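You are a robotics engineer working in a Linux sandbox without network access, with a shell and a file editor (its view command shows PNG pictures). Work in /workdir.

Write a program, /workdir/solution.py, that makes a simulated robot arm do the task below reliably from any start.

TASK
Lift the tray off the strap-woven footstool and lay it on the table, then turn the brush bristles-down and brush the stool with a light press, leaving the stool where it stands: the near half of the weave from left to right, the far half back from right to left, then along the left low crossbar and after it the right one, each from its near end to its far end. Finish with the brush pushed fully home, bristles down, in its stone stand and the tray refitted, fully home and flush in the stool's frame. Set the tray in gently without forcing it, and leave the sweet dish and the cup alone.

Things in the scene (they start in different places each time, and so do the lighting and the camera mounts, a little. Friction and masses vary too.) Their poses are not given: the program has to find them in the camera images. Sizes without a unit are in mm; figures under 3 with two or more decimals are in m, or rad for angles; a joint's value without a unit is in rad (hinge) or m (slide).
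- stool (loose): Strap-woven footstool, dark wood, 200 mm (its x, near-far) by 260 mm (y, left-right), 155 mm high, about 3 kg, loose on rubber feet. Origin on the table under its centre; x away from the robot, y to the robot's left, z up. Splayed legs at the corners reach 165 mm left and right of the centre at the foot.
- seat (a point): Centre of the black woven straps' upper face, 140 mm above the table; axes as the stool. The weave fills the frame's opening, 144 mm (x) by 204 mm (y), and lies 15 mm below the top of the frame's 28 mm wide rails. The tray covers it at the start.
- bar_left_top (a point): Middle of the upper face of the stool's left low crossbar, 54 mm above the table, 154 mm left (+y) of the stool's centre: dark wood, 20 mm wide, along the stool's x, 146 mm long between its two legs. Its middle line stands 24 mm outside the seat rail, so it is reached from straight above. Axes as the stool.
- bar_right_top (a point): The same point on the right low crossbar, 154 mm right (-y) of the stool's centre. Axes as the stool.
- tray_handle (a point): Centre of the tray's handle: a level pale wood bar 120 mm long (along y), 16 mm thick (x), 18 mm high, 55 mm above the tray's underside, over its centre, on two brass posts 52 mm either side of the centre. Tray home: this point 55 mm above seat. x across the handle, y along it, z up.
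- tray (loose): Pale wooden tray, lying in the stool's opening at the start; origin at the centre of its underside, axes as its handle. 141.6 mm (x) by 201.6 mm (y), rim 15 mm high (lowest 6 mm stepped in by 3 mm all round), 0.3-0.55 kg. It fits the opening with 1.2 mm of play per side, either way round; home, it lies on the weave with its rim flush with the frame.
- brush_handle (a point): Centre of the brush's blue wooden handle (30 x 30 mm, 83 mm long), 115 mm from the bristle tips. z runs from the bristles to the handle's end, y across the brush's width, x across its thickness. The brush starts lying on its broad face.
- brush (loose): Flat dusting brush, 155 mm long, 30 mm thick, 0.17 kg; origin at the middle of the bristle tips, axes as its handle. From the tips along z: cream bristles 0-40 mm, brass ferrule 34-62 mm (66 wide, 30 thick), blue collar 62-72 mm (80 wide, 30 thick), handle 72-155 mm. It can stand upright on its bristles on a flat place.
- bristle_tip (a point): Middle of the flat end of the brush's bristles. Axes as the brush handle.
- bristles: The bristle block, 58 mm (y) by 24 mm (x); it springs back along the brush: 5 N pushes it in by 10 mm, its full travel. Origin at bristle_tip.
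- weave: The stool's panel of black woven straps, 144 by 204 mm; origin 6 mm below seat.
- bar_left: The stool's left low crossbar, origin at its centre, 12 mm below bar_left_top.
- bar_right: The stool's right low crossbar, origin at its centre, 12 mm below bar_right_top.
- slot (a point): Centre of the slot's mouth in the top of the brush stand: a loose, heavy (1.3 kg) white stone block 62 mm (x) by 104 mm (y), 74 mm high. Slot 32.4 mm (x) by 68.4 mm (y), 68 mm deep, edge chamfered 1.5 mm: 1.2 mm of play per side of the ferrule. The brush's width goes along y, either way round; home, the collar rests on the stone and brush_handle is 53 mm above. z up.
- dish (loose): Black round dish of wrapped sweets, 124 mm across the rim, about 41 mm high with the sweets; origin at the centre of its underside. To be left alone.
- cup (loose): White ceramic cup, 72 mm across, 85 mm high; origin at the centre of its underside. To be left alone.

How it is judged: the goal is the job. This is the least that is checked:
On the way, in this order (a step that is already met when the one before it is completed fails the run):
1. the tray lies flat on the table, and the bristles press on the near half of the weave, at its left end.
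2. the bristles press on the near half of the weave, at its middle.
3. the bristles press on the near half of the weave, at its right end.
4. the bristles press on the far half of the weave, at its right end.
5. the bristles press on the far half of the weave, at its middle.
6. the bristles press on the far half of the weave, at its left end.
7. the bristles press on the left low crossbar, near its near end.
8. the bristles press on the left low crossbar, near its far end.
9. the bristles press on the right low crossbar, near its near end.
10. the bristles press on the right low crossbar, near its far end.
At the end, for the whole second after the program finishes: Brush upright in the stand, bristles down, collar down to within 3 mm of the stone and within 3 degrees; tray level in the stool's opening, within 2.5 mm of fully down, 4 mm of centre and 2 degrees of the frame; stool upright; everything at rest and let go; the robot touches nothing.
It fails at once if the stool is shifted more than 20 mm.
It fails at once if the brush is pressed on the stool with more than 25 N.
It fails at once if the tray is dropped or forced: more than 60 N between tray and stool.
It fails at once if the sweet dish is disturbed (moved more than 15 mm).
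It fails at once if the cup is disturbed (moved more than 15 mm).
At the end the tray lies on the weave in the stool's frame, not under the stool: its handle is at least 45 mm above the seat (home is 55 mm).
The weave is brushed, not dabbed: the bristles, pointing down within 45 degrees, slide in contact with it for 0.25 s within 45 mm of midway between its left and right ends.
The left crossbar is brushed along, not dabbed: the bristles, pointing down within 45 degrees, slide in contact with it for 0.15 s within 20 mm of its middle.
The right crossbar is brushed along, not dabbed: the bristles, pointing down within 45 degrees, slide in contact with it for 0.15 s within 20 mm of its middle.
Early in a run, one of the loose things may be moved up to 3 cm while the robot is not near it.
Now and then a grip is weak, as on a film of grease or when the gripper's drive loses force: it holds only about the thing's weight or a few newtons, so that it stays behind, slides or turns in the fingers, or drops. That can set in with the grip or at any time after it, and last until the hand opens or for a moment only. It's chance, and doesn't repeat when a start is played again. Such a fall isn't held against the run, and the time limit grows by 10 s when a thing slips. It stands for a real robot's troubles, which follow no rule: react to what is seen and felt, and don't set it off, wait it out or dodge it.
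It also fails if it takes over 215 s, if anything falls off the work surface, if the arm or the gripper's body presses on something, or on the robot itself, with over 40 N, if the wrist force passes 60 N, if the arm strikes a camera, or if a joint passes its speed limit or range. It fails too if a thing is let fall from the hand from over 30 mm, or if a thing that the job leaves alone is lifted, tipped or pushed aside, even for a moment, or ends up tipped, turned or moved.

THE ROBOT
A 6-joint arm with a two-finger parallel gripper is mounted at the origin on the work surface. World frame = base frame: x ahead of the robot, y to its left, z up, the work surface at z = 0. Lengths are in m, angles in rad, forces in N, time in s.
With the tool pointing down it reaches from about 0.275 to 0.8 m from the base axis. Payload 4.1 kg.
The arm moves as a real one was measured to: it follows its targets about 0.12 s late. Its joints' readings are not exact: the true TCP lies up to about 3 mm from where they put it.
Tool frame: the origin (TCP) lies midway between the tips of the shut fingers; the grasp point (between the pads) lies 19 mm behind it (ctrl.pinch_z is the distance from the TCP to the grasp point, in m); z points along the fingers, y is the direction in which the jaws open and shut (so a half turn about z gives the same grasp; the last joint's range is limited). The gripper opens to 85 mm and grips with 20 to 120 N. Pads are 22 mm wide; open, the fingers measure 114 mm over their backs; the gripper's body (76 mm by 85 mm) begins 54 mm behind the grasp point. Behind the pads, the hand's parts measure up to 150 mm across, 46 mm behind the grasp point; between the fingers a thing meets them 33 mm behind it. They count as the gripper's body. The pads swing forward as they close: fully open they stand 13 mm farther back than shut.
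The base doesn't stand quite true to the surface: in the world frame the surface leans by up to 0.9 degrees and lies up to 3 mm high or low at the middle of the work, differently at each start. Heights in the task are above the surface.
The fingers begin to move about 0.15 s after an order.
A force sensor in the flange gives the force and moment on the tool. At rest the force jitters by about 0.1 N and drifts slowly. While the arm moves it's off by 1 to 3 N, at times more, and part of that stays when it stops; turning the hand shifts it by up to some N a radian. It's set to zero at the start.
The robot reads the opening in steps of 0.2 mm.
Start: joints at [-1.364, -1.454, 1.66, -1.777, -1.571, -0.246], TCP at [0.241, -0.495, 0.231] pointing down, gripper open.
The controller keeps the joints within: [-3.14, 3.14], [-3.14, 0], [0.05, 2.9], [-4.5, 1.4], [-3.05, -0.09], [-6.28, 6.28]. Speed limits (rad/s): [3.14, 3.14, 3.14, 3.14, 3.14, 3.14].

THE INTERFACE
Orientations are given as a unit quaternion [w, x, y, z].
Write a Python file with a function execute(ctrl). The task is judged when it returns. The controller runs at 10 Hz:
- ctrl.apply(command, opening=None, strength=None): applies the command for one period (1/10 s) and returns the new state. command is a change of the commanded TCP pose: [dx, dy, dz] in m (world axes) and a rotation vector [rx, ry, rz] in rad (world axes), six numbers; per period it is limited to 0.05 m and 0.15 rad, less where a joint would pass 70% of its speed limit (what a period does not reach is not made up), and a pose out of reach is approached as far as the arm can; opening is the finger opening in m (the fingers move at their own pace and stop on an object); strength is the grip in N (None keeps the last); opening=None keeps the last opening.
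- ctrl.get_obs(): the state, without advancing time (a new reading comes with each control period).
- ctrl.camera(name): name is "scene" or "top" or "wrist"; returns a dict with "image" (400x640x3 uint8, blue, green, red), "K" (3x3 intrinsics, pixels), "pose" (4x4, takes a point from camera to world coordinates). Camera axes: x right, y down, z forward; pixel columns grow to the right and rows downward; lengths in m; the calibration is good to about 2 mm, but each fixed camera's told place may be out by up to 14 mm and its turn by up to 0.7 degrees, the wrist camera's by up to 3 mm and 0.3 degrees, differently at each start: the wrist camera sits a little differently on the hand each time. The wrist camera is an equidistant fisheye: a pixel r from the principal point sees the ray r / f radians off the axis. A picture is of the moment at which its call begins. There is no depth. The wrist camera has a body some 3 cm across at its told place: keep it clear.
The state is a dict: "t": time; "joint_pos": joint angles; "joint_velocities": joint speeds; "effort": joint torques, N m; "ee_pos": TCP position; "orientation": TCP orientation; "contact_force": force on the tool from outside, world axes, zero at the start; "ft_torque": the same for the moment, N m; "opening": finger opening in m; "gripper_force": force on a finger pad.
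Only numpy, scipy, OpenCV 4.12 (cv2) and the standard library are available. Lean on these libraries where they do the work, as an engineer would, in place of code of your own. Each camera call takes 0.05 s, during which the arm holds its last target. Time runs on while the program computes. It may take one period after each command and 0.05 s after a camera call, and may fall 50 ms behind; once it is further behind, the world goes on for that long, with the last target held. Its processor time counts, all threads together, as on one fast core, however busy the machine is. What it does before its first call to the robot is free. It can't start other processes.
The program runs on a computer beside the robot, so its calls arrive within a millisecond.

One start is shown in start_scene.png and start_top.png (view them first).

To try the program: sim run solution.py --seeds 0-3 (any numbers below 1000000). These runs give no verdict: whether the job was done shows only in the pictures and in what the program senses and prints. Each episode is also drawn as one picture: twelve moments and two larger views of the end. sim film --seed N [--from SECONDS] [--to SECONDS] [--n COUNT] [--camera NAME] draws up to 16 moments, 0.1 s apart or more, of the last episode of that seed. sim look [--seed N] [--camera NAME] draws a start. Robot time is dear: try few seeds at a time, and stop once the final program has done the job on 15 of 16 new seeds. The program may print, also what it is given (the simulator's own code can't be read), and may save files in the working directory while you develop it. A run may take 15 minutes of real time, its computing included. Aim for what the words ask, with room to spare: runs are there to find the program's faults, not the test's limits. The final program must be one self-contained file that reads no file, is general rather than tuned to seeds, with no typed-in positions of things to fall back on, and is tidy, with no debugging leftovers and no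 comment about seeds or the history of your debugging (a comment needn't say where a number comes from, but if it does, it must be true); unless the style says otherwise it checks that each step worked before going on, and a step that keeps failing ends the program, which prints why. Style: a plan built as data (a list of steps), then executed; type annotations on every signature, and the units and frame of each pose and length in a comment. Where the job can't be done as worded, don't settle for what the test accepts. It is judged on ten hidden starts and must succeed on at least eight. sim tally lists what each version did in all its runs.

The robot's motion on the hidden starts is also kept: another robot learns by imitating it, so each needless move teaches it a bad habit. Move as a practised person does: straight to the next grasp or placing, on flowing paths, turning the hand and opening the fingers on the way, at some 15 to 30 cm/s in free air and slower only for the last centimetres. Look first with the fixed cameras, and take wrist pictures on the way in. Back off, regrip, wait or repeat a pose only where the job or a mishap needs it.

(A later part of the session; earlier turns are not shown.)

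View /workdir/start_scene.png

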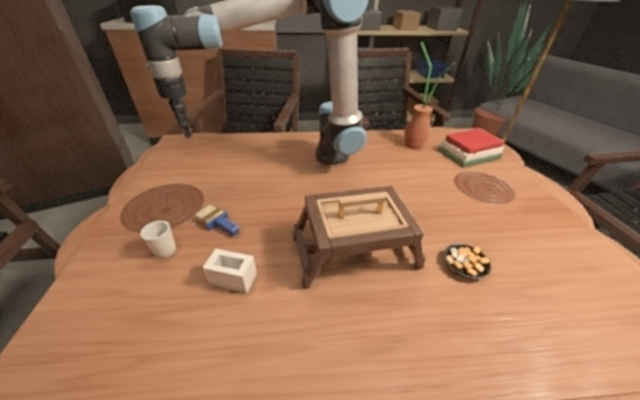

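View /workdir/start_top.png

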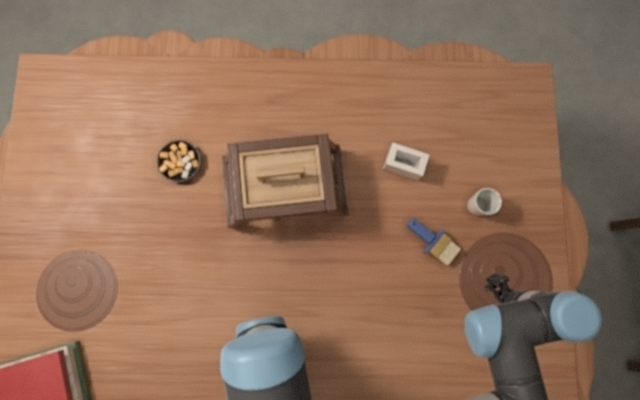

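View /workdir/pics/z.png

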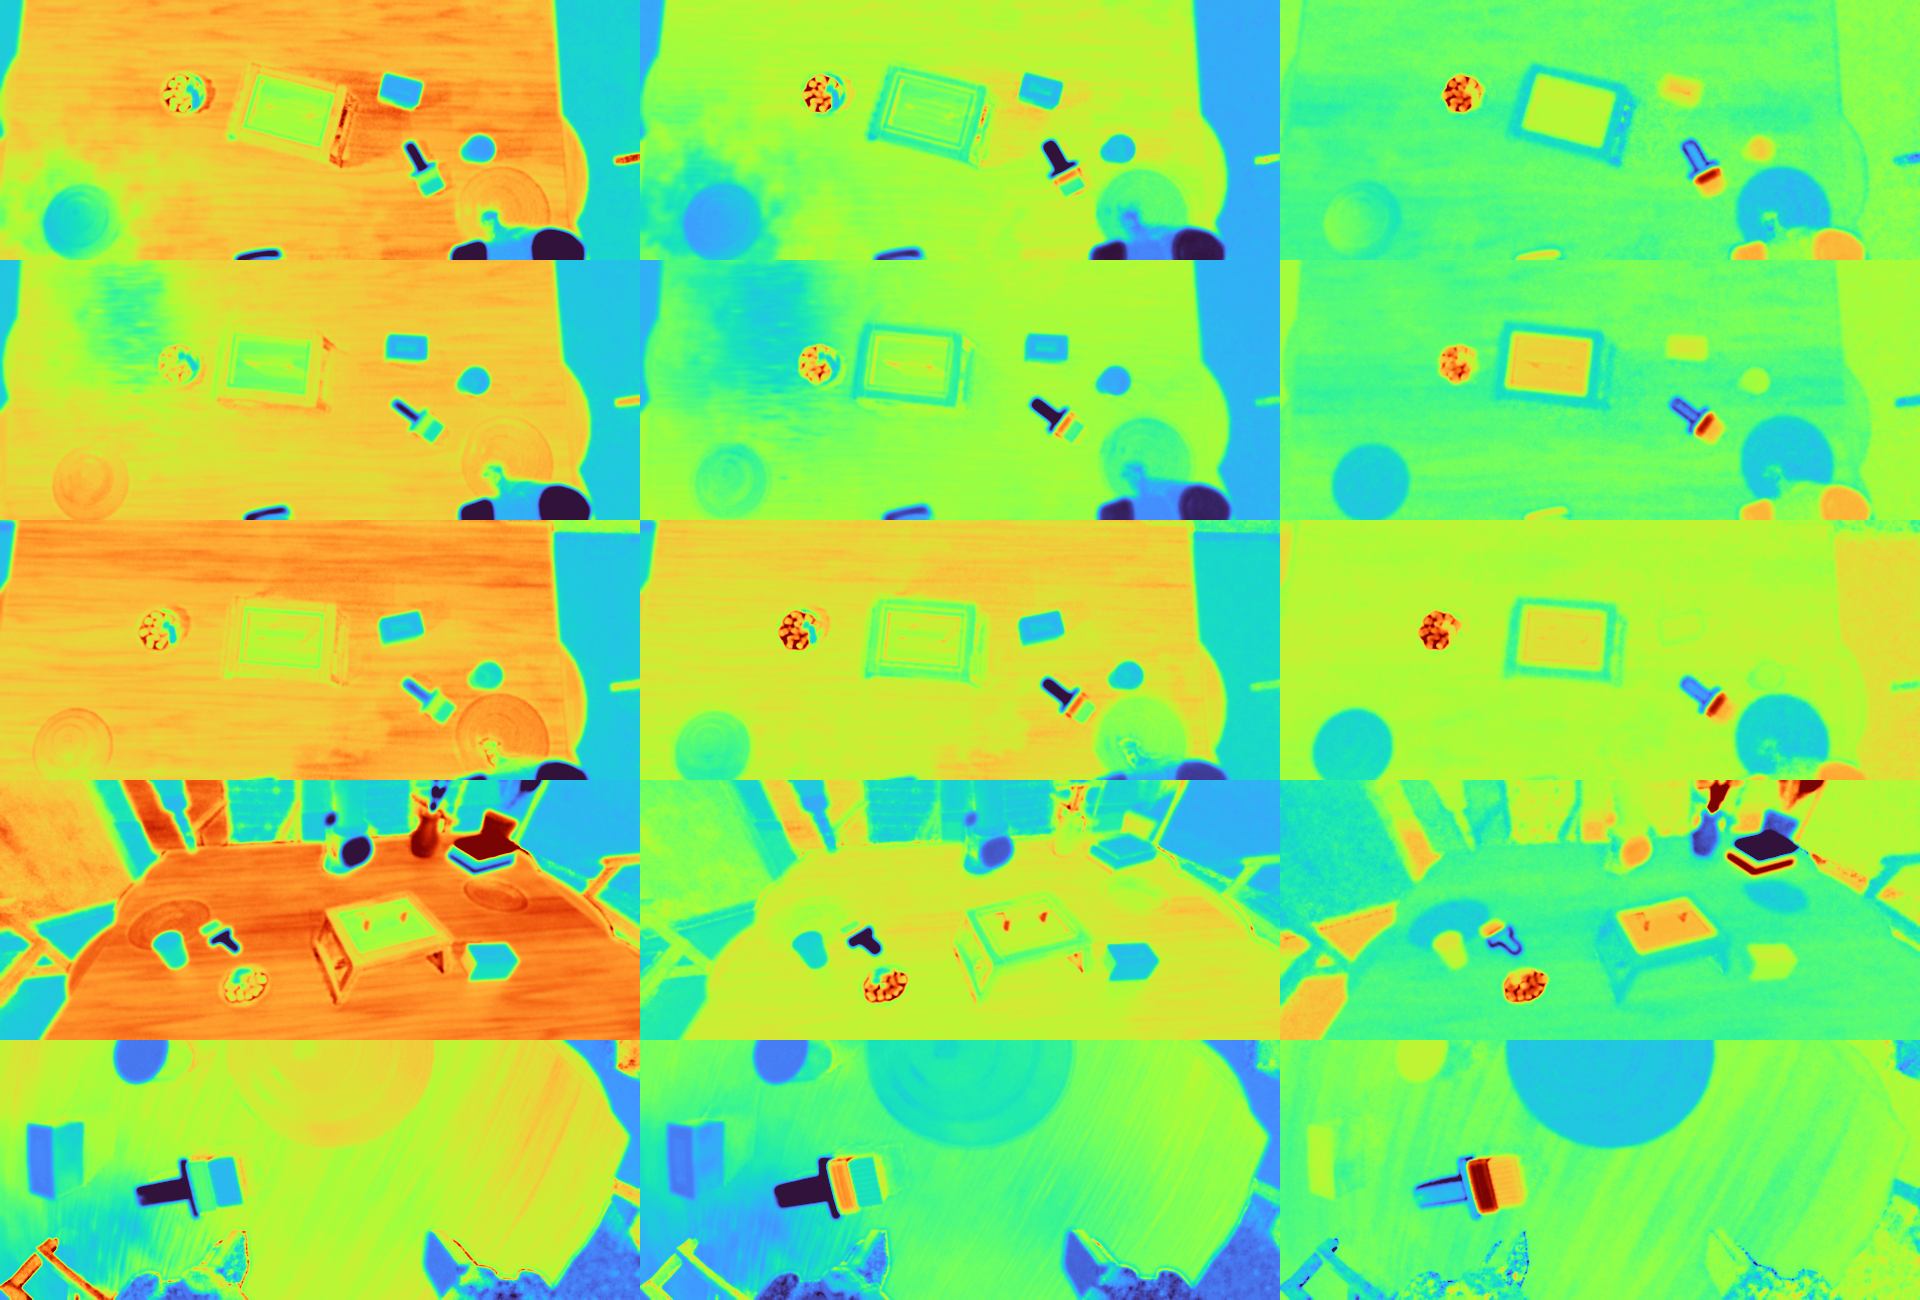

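```bash
cd /workdir; cat > dev/fly.py <<'E'
import numpy as np, pickle, cv2
from collections import deque
from scipy.spatial.transform import Rotation as R
def tool(az,tilt=0):
    return R.from_euler('z',az,degrees=True)*R.from_euler('x',180,degrees=True)*R.from_euler('y',tilt,degrees=True)
def execute(ctrl):
    o=ctrl.get_obs(); log=[]; pics=[]
    S=dict(p=o['ee_pos'].copy(),r=R.from_quat(o['orientation'],scalar_first=True),n=0)
    S['cp']=S['p'].copy();S['cr']=S['r']
    h=deque([(S['p'],S['r'])]*4,4)
    def pic(tag,names=('wrist',)):
        for n in names:
            o=ctrl.get_obs(); c=ctrl.camera(n); c.update(tag=tag,name=n,obs=o); pics.append(c)
    def tick(op=None):
        h.append((S['p'],S['r']))
        p=np.mean([a for a,b in h],0); r=R.concatenate([b for a,b in h]).mean()
        o=ctrl.apply(np.r_[p-S['cp'],(r*S['cr'].inv()).as_rotvec()],opening=op)
        S['cp'],S['cr']=p,r; log.append((o,p,r.as_quat())); S['n']+=1
        if S['n']%4==0: pic('move')
    def go(p,r,op=None,v=.25):
        p=np.array(p)
        while True:
            dp=p-S['p'];dr=(r*S['r'].inv()).as_rotvec()
            k=max(np.linalg.norm(dp)/(v*.1),np.linalg.norm(dr)/.11,1)
            S['p']=S['p']+dp/k;S['r']=R.from_rotvec(dr/k)*S['r'];tick(op)
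            if k==1:break
    def stop(tag):
        for i in range(7):tick()
        pic(tag)
    pic('start',('top','scene','wrist'))
    go([.52,0,.33],tool(-100));stop('high')
    go([.52,0,.24],tool(-100),.05);stop('low')
    go([.52,0,.25],tool(-100),.03)
    go([.42,-.25,.25],tool(-150,40),.06)
    go([.385,-.36,.09],tool(-150,45),.06);stop('brush')
    go([.385,-.30,.25],tool(-150,0),.03)
    go([.54,-.17,.27],tool(-100,-45));stop('bar');pic('bar',('top','scene'))
    go([.59,-.29,.22],tool(-190,-45));stop('stand');pic('stand',('top','scene'))
    pickle.dump((log,pics),open('/workdir/dev/fly.pkl','wb'))
E
python3 -c "
from dev.fly import *
print(tool(0,45).as_matrix().round(2))"
sim run dev/fly.py --seeds 0-0
cat > dev/f2.py <<'E'
import pickle,cv2,numpy as np
from scipy.spatial.transform import Rotation as R
np.set_printoptions(precision=2,suppress=True,linewidth=200)
log,pics=pickle.load(open('dev/fly.pkl','rb'))
for o,p,q in log[:50]+log[-8:]:
    print('%.2f'%o['t'],(o['ee_pos']-p)*1e3,np.degrees((R.from_quat(o['orientation'],scalar_first=True)*R.from_quat(q).inv()).as_rotvec()),o['contact_force'],o['ft_torque'],o['joint_velocities'],'%.1f'%(o['opening']*1e3))
for c in pics[:12]:
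    if c['name']!='wrist':continue
    o=c['obs'];T=np.eye(4);T[:3,:3]=R.from_quat(o['orientation'],scalar_first=True).as_matrix();T[:3,3]=o['ee_pos']
    print(c['tag'],(np.linalg.inv(T)@c['pose'])[:3,3]*1e3)
s=[c['image'] for c in pics if c['tag'] not in('move','start')]
cv2.imwrite('pics/z.png',np.vstack([np.hstack(s[i:i+3]) for i in (0,3,6)]))
E
python3 dev/f2.py
```

View /workdir/pics/z.png

```text
[[ 0.71  0.    0.71]
 [ 0.   -1.   -0.  ]
 [ 0.71  0.   -0.71]]
seed 0: ran (15.05 s)
  peaks (forces smoothed over 0.04 s; joint_speed as a share of its limit): {'wrist_N': 2.22, 'joint_speed': 0.48}
seed 0 drawn, picture: /workdir/pics/film_17_0.png
1 run
0.25 [-2.49 -4.41 -0.93] [0.01 0.   0.31] [-0.35 -0.61 -0.52] [-0.06  0.06 -0.01] [ 0.04 -0.04  0.04  0.01  0.    0.08] 85.3
0.35 [ -5.74 -10.08  -2.15] [0.02 0.01 0.7 ] [-0.63  0.75  0.6 ] [-0.1   0.04  0.  ] [ 0.11 -0.12  0.1   0.03  0.    0.21] 85.3
0.45 [ -9.03 -16.05  -3.3 ] [0.02 0.01 1.12] [-0.36 -0.72  0.39] [-0.09  0.06  0.01] [ 0.2  -0.21  0.16  0.05  0.    0.36] 85.3
0.55 [-12.28 -22.03  -4.45] [0.02 0.01 1.55] [-0.54 -0.04 -1.82] [-0.08  0.05 -0.  ] [ 0.29 -0.28  0.2   0.08 -0.    0.52] 85.3
0.70 [-11.19 -20.23  -3.92] [-0.01  0.    1.46] [-1.48 -1.27 -0.48] [-0.14  0.07  0.  ] [ 0.26 -0.22  0.15  0.07 -0.    0.47] 85.3
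0.80 [-12.81 -23.27  -4.61] [0.01 0.   1.65] [-0.57 -0.17 -1.13] [-0.04  0.   -0.01] [ 0.36 -0.27  0.17  0.1   0.    0.61] 85.3
0.90 [-13.06 -23.85  -4.66] [0.   0.   1.71] [-0.26 -0.92 -0.57] [-0.02 -0.04 -0.  ] [ 0.39 -0.26  0.15  0.11  0.    0.66] 85.3
1.00 [-13.09 -23.96  -4.66] [-0.    0.    1.73] [ 0.45 -0.02 -1.15] [-0.02  0.01  0.01] [ 0.42 -0.24  0.12  0.12  0.    0.68] 85.3
1.15 [-11.2  -20.39  -3.92] [-0.01 -0.    1.49] [ 0.78 -1.32 -0.54] [-0.13  0.06 -0.01] [ 0.33 -0.15  0.06  0.1  -0.    0.54] 85.3
1.25 [-12.79 -23.31  -4.62] [0.   0.   1.66] [ 0.28 -0.86  0.06] [-0.07 -0.02 -0.01] [ 0.44 -0.17  0.05  0.12  0.    0.69] 85.3
1.35 [-13.05 -23.91  -4.71] [0.   0.   1.71] [ 0.23  0.43 -2.05] [-0.03 -0.04 -0.01] [ 0.48 -0.15  0.02  0.12  0.    0.74] 85.3
1.45 [-13.07 -24.01  -4.71] [-0.   -0.    1.73] [ 0.85 -1.88 -0.55] [-0.02 -0.03 -0.01] [ 0.5  -0.12 -0.01  0.12  0.    0.76] 85.3
1.60 [-11.21 -20.38  -3.99] [-0.01 -0.    1.49] [ 0.87 -0.17 -0.49] [-0.11  0.03  0.01] [ 0.38 -0.05 -0.03  0.09 -0.    0.6 ] 85.3
1.70 [-12.81 -23.37  -4.66] [0.   0.01 1.66] [ 0.95 -0.94 -0.38] [-0.07 -0.03 -0.01] [ 0.5  -0.04 -0.07  0.11  0.    0.75] 85.3
1.80 [-13.06 -23.95  -4.72] [-0.    0.    1.71] [ 0.65 -0.5  -0.71] [-0.04 -0.06 -0.01] [ 0.54 -0.02 -0.1   0.11  0.    0.8 ] 85.3
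1.90 [-13.11 -24.04  -4.72] [-0.   -0.    1.73] [ 2.21 -1.45 -0.2 ] [-0.04 -0.05 -0.01] [ 0.55  0.02 -0.12  0.11 -0.    0.81] 85.3
2.05 [-11.25 -20.42  -4.02] [-0.01  0.    1.49] [ 2.72 -1.75 -0.27] [-0.17 -0.01 -0.02] [ 0.41  0.05 -0.12  0.08 -0.    0.63] 85.3
2.15 [-12.82 -23.41  -4.65] [0.   0.01 1.66] [ 0.76 -0.18 -0.74] [-0.05 -0.02 -0.01] [ 0.52  0.08 -0.17  0.09  0.    0.78] 85.3
2.25 [-13.09 -24.03  -4.69] [-0.   -0.    1.71] [ 2.27 -1.23  0.94] [-0.04 -0.03  0.01] [ 0.55  0.12 -0.21  0.09  0.    0.81] 85.3
2.35 [-13.15 -24.13  -4.7 ] [-0.   -0.    1.73] [ 2.26 -1.33 -1.  ] [-0.04 -0.06 -0.01] [ 0.55  0.15 -0.24  0.09 -0.    0.81] 85.3
2.50 [-11.29 -20.44  -4.04] [-0.    0.01  1.5 ] [ 1.22 -2.14 -1.1 ] [-0.15 -0.    0.  ] [ 0.4   0.14 -0.21  0.07 -0.    0.61] 85.3
2.60 [-12.86 -23.48  -4.57] [-0.    0.    1.66] [ 1.64 -2.72 -0.73] [-0.08 -0.05 -0.01] [ 0.5   0.2  -0.29  0.09  0.    0.75] 85.3
2.70 [-13.14 -24.09  -4.63] [-0.   -0.    1.71] [ 2.24 -0.45 -1.6 ] [-0.06 -0.07 -0.02] [ 0.51  0.23 -0.33  0.1  -0.    0.77] 85.3
2.80 [-10.88 -20.    -3.83] [ 0.   -0.01  1.44] [ 3.74 -1.36 -1.63] [-0.01 -0.1  -0.02] [ 0.44  0.22 -0.31  0.09  0.    0.67] 85.3
2.95 [ -6.27 -11.29  -2.25] [0.   0.   0.86] [ 2.92 -1.58  0.51] [-0.06 -0.08 -0.  ] [ 0.22  0.13 -0.17  0.05 -0.    0.35] 85.3
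3.05 [-4.28 -7.72 -1.55] [0.   0.   0.58] [ 3.45 -1.99  0.24] [ 0.   -0.14 -0.01] [ 0.18  0.11 -0.15  0.04 -0.    0.27] 85.3
3.15 [-1.21 -2.17 -0.39] [-0.   -0.01  0.19] [ 3.08 -1.42 -0.68] [ 0.   -0.12 -0.  ] [ 0.07  0.05 -0.06  0.02 -0.    0.11] 85.3
3.25 [-0.22 -0.41 -0.09] [ 0.   -0.    0.05] [ 2.93 -1.79  0.32] [-0.04 -0.11 -0.  ] [ 0.02  0.01 -0.01  0.   -0.    0.03] 85.3
3.40 [-0.   -0.04 -0.02] [-0.    0.    0.01] [ 2.41 -1.75  0.06] [-0.06 -0.07  0.01] [ 0.  0. -0.  0. -0.  0.] 85.3
3.50 [ 0.01 -0.02  0.01] [-0. -0.  0.] [ 2.37 -1.54  0.08] [-0.04 -0.08 -0.  ] [-0.  0. -0.  0.  0.  0.] 85.3
3.60 [0.01 0.   0.01] [-0.  0.  0.] [ 2.16 -1.6  -0.02] [-0.03 -0.08 -0.01] [-0. -0. -0. -0.  0.  0.] 85.3
3.75 [ 0.07 -0.04  5.18] [-0.01 -0.02 -0.  ] [ 2.42 -1.36 -0.26] [-0.05 -0.07  0.  ] [ 0.   -0.    0.09 -0.09 -0.    0.  ] 85.3
3.90 [ 0.15 -0.04 11.09] [-0.01 -0.04  0.  ] [ 2.93 -1.87  0.23] [-0.03 -0.09 -0.01] [-0.  -0.   0.2 -0.2 -0.  -0. ] 73.3
4.00 [ 0.29 -0.08 18.71] [-0.02 -0.06 -0.  ] [ 1.79 -0.55  0.61] [-0.02 -0.09 -0.  ] [ 0.    0.01  0.37 -0.38 -0.   -0.  ] 59.0
4.10 [ 0.39 -0.12 23.68] [-0.01 -0.04 -0.  ] [ 3.13 -2.43  0.52] [-0.05 -0.09 -0.01] [ 0.    0.03  0.48 -0.51 -0.    0.  ] 50.1
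4.20 [ 0.23 -0.07 19.56] [ 0.    0.01 -0.  ] [ 3.61 -2.27  0.55] [-0.05 -0.1   0.01] [ 0.    0.05  0.44 -0.47  0.   -0.  ] 49.9
4.35 [-0.   -0.02 10.25] [ 0.01  0.04 -0.  ] [ 2.68 -2.43 -1.  ] [-0.06 -0.08  0.01] [ 0.    0.03  0.2  -0.24  0.   -0.  ] 49.9
4.45 [-0.03  0.01  5.72] [ 0.01  0.03 -0.  ] [ 3.28 -1.32 -1.22] [-0.05 -0.1  -0.01] [ 0.    0.03  0.14 -0.16 -0.    0.  ] 49.9
4.55 [-0.04  0.01  1.34] [ 0.01  0.03 -0.  ] [ 3.11 -1.01 -0.52] [-0.04 -0.09 -0.  ] [-0.    0.01  0.05 -0.06 -0.   -0.  ] 49.9
4.65 [-0.02  0.01  0.21] [0.   0.02 0.  ] [ 2.5  -1.44 -0.23] [-0.05 -0.08 -0.01] [ 0.    0.    0.01 -0.01  0.    0.  ] 49.9
4.80 [ 0.01 -0.02  0.02] [-0.  0. -0.] [ 2.47 -1.37 -0.15] [-0.04 -0.09  0.01] [ 0. -0.  0. -0. -0.  0.] 49.9
4.90 [ 0.   -0.01 -0.01] [-0.  0. -0.] [ 2.43 -1.34 -0.14] [-0.05 -0.07 -0.  ] [ 0. -0. -0.  0. -0.  0.] 49.9
5.05 [-0.04 -0.   -2.09] [ 0.    0.01 -0.  ] [ 2.55 -1.61 -0.22] [-0.04 -0.11  0.01] [-0.   -0.01 -0.03  0.03  0.    0.  ] 49.9
5.15 [ 1.86  4.68 -2.68] [ 0.63 -0.43  0.89] [ 1.41 -1.62 -0.98] [-0.   -0.08 -0.  ] [-0.02 -0.01 -0.06  0.1  -0.09  0.08] 44.1
5.30 [ 4.01 10.07 -2.37] [ 1.36 -0.94  1.92] [ 3.96 -0.87 -1.27] [ 0.07 -0.14 -0.  ] [-0.05  0.   -0.07  0.14 -0.2   0.2 ] 49.9
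5.40 [ 6.83 17.06 -2.78] [ 2.31 -1.6   3.25] [ 2.16 -0.45 -2.24] [ 0.08 -0.16 -0.01] [-0.1   0.02 -0.11  0.24 -0.37  0.37] 60.0
5.50 [ 9.55 23.58 -0.83] [ 3.2  -2.22  4.5 ] [ 2.03 -2.08 -0.37] [ 0.15 -0.22  0.02] [-0.14  0.06 -0.11  0.28 -0.51  0.54] 60.0
5.60 [10.3  25.31 -0.37] [ 3.45 -2.38  4.82] [ 3.07 -1.3  -0.04] [ 0.18 -0.28  0.02] [-0.17  0.1  -0.11  0.3  -0.58  0.62] 60.0
5.75 [ 8.9  21.9  -0.19] [ 3.   -2.07  4.18] [ 3.96 -2.66 -0.59] [ 0.32 -0.39  0.01] [-0.14  0.1  -0.1   0.24 -0.44  0.5 ] 60.0
5.85 [10.11 24.97 -0.14] [ 3.41 -2.36  4.75] [ 3.86 -3.27 -2.11] [ 0.3  -0.43  0.04] [-0.2   0.16 -0.13  0.31 -0.53  0.63] 60.0
12.80 [-3.23  7.7   2.67] [-0.02  0.2   5.92] [ 1.79 -7.7   3.09] [-0.27  1.04 -0.15] [ 0.19  0.1   0.15 -0.92 -0.57  1.16] 29.9
12.90 [-2.48  6.01  1.91] [-0.    0.17  4.55] [ 1.67 -8.61  2.4 ] [-0.19  1.06 -0.15] [ 0.17  0.1   0.09 -0.67 -0.51  0.91] 29.9
13.00 [-1.5   3.84  1.24] [0.   0.1  2.87] [ 2.28 -9.04  3.49] [-0.11  1.02 -0.12] [ 0.13  0.08  0.04 -0.41 -0.37  0.59] 29.9
13.15 [-0.31  1.07  0.24] [0.01 0.03 0.72] [ 2.16 -9.08  2.93] [-0.09  1.03 -0.15] [ 0.03  0.02  0.01 -0.1  -0.1   0.15] 29.9
13.25 [-0.06  0.29  0.06] [0.   0.01 0.19] [ 1.33 -9.17  2.89] [-0.08  1.05 -0.15] [ 0.01  0.01  0.   -0.04 -0.04  0.05] 29.9
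13.35 [ 0.    0.08 -0.01] [0.01 0.   0.04] [ 1.09 -9.46  3.25] [-0.1   1.06 -0.16] [ 0.    0.   -0.   -0.01 -0.01  0.01] 29.9
13.45 [ 0.01  0.01 -0.  ] [0.   0.   0.01] [ 0.64 -9.11  3.29] [-0.08  1.06 -0.18] [-0. -0. -0. -0. -0.  0.] 29.9
13.60 [0.01 0.   0.  ] [0. 0. 0.] [ 0.7  -9.28  3.18] [-0.1   1.06 -0.17] [-0. -0.  0. -0. -0.  0.] 29.9
start [  71.15   -5.81 -142.06]
move [  71.15   -5.82 -142.06]
move [  71.16   -5.82 -142.04]
move [  71.14   -5.82 -142.05]
move [  71.17   -5.82 -142.05]
move [  71.15   -5.82 -142.05]
move [  71.15   -5.82 -142.06]
move [  71.13   -5.82 -142.05]
high [  71.16   -5.82 -142.05]
move [  71.14   -5.81 -142.06]
```

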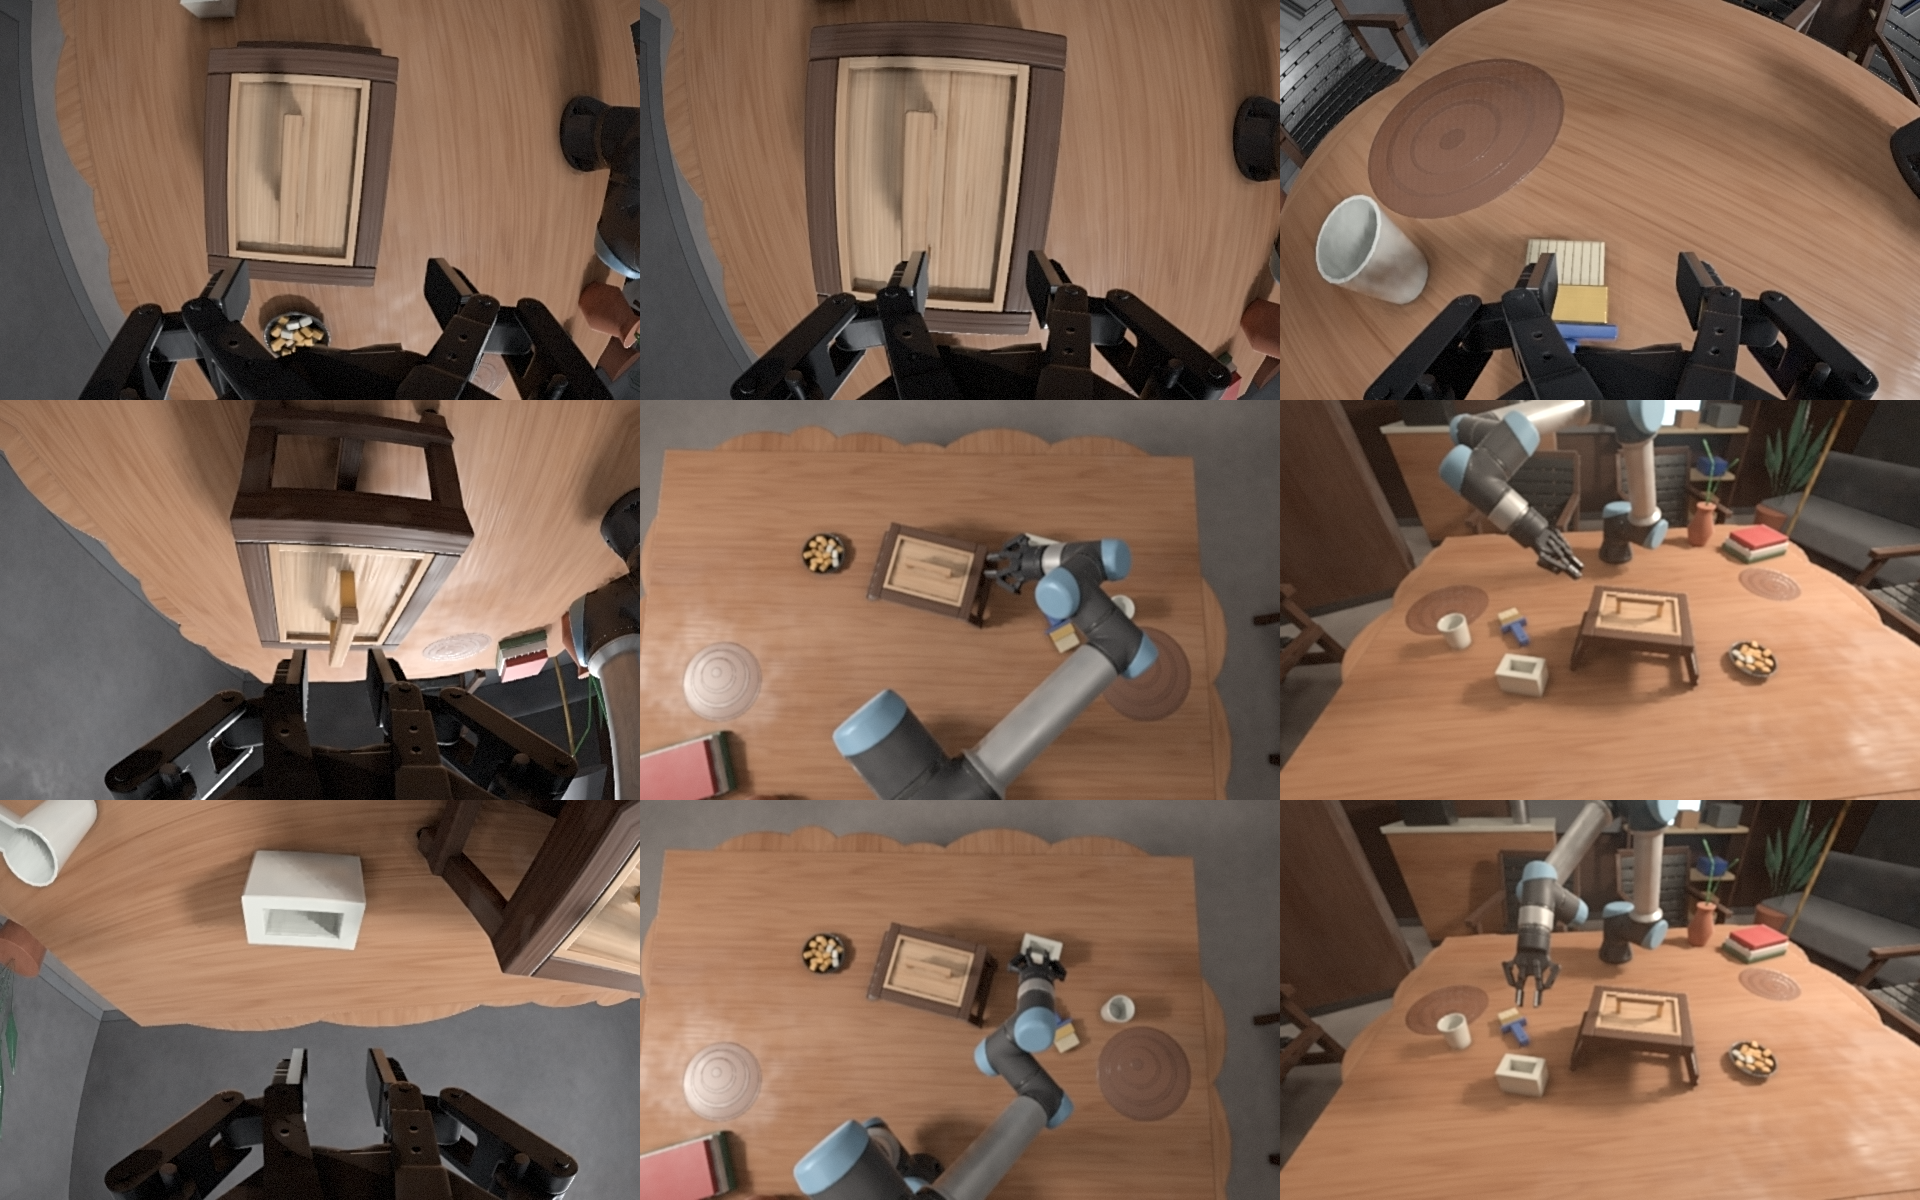

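```bash
cd /workdir; cat > dev/f3.py <<'E'
import pickle,cv2,numpy as np
from scipy.spatial.transform import Rotation as R
np.set_printoptions(precision=4,suppress=True,linewidth=200)
log,pics=pickle.load(open('dev/fly.pkl','rb'))
def fk(q):
    d=[.1625,0,0,.1333,.0997,.0996];a=[0,-.425,-.3922,0,0,0];al=[np.pi/2,0,0,np.pi/2,-np.pi/2,0]
    T=np.diag([-1.,-1,1,1])
    for i in range(6):
        c,s,ca,sa=np.cos(q[i]),np.sin(q[i]),np.cos(al[i]),np.sin(al[i])
        T=T@np.array([[c,-s*ca,s*sa,a[i]*c],[s,c*ca,-c*sa,a[i]*s],[0,sa,ca,d[i]],[0,0,0,1]])
    return T
for o,_,_ in log[::25]:
    T=np.eye(4);T[:3,:3]=R.from_quat(o['orientation'],scalar_first=True).as_matrix();T[:3,3]=o['ee_pos']
    X=np.linalg.inv(fk(o['joint_pos']))@T;print(X[:3,3],X[:3,0],o['joint_pos'])
W=[c for c in pics if c['name']=='wrist']
g=lambda t:[c for c in W if c['tag']==t][0]['image']
i=[k for k,c in enumerate(W) if c['tag']=='brush'][0]
up=lambda a,f:cv2.resize((255*(a/255.)**.7).astype(np.uint8),None,fx=f,fy=f,interpolation=cv2.INTER_CUBIC)
cv2.imwrite('pics/z.png',np.vstack([np.hstack([up(g('bar')[0:200,200:500],3),up(g('stand')[30:180,200:425],4)]),np.hstack([up(W[i+2]['image'][200:400,130:430],3),up(g('start')[220:370,150:375],4)])]))
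cv2.imwrite('pics/w.png',np.vstack([np.hstack([cv2.resize(c['image'],None,fx=.5,fy=.5,interpolation=cv2.INTER_AREA) for c in W[j*6:j*6+6]]) for j in range(len(W)//6)]))
print([(k,c['tag']) for k,c in enumerate(W)])
E
python3 dev/f3.py
```

View /workdir/pics/z.png

View /workdir/pics/w.png

```text
[-0.0007 -0.0003  0.1733] [ 0. -1. -0.] [-1.3627 -1.455   1.6613 -1.777  -1.5708 -0.2433]
[-0.0002  0.0007  0.1733] [ 0. -1. -0.] [-0.2785 -1.5564  1.5211 -1.5354 -1.5708  1.4563]
[0.0001 0.0005 0.1731] [ 0. -1.  0.] [-0.3602 -1.473   1.6358 -1.5675 -1.8892  1.8361]
[0.0001 0.0005 0.1731] [ 0. -1.  0.] [-0.8088 -1.4539  1.7881 -1.8279 -1.8636  1.8219]
[-0.0003  0.0008  0.1739] [ 0. -1. -0.] [-0.9139 -1.3648  1.6118 -1.4903 -0.8451  1.0975]
[(0, 'start'), (1, 'move'), (2, 'move'), (3, 'move'), (4, 'move'), (5, 'move'), (6, 'move'), (7, 'move'), (8, 'high'), (9, 'move'), (10, 'move'), (11, 'move'), (12, 'low'), (13, 'move'), (14, 'move'), (15, 'move'), (16, 'move'), (17, 'move'), (18, 'move'), (19, 'move'), (20, 'brush'), (21, 'move'), (22, 'move'), (23, 'move'), (24, 'move'), (25, 'move'), (26, 'move'), (27, 'bar'), (28, 'move'), (29, 'move'), (30, 'move'), (31, 'move'), (32, 'move'), (33, 'move'), (34, 'stand')]
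```

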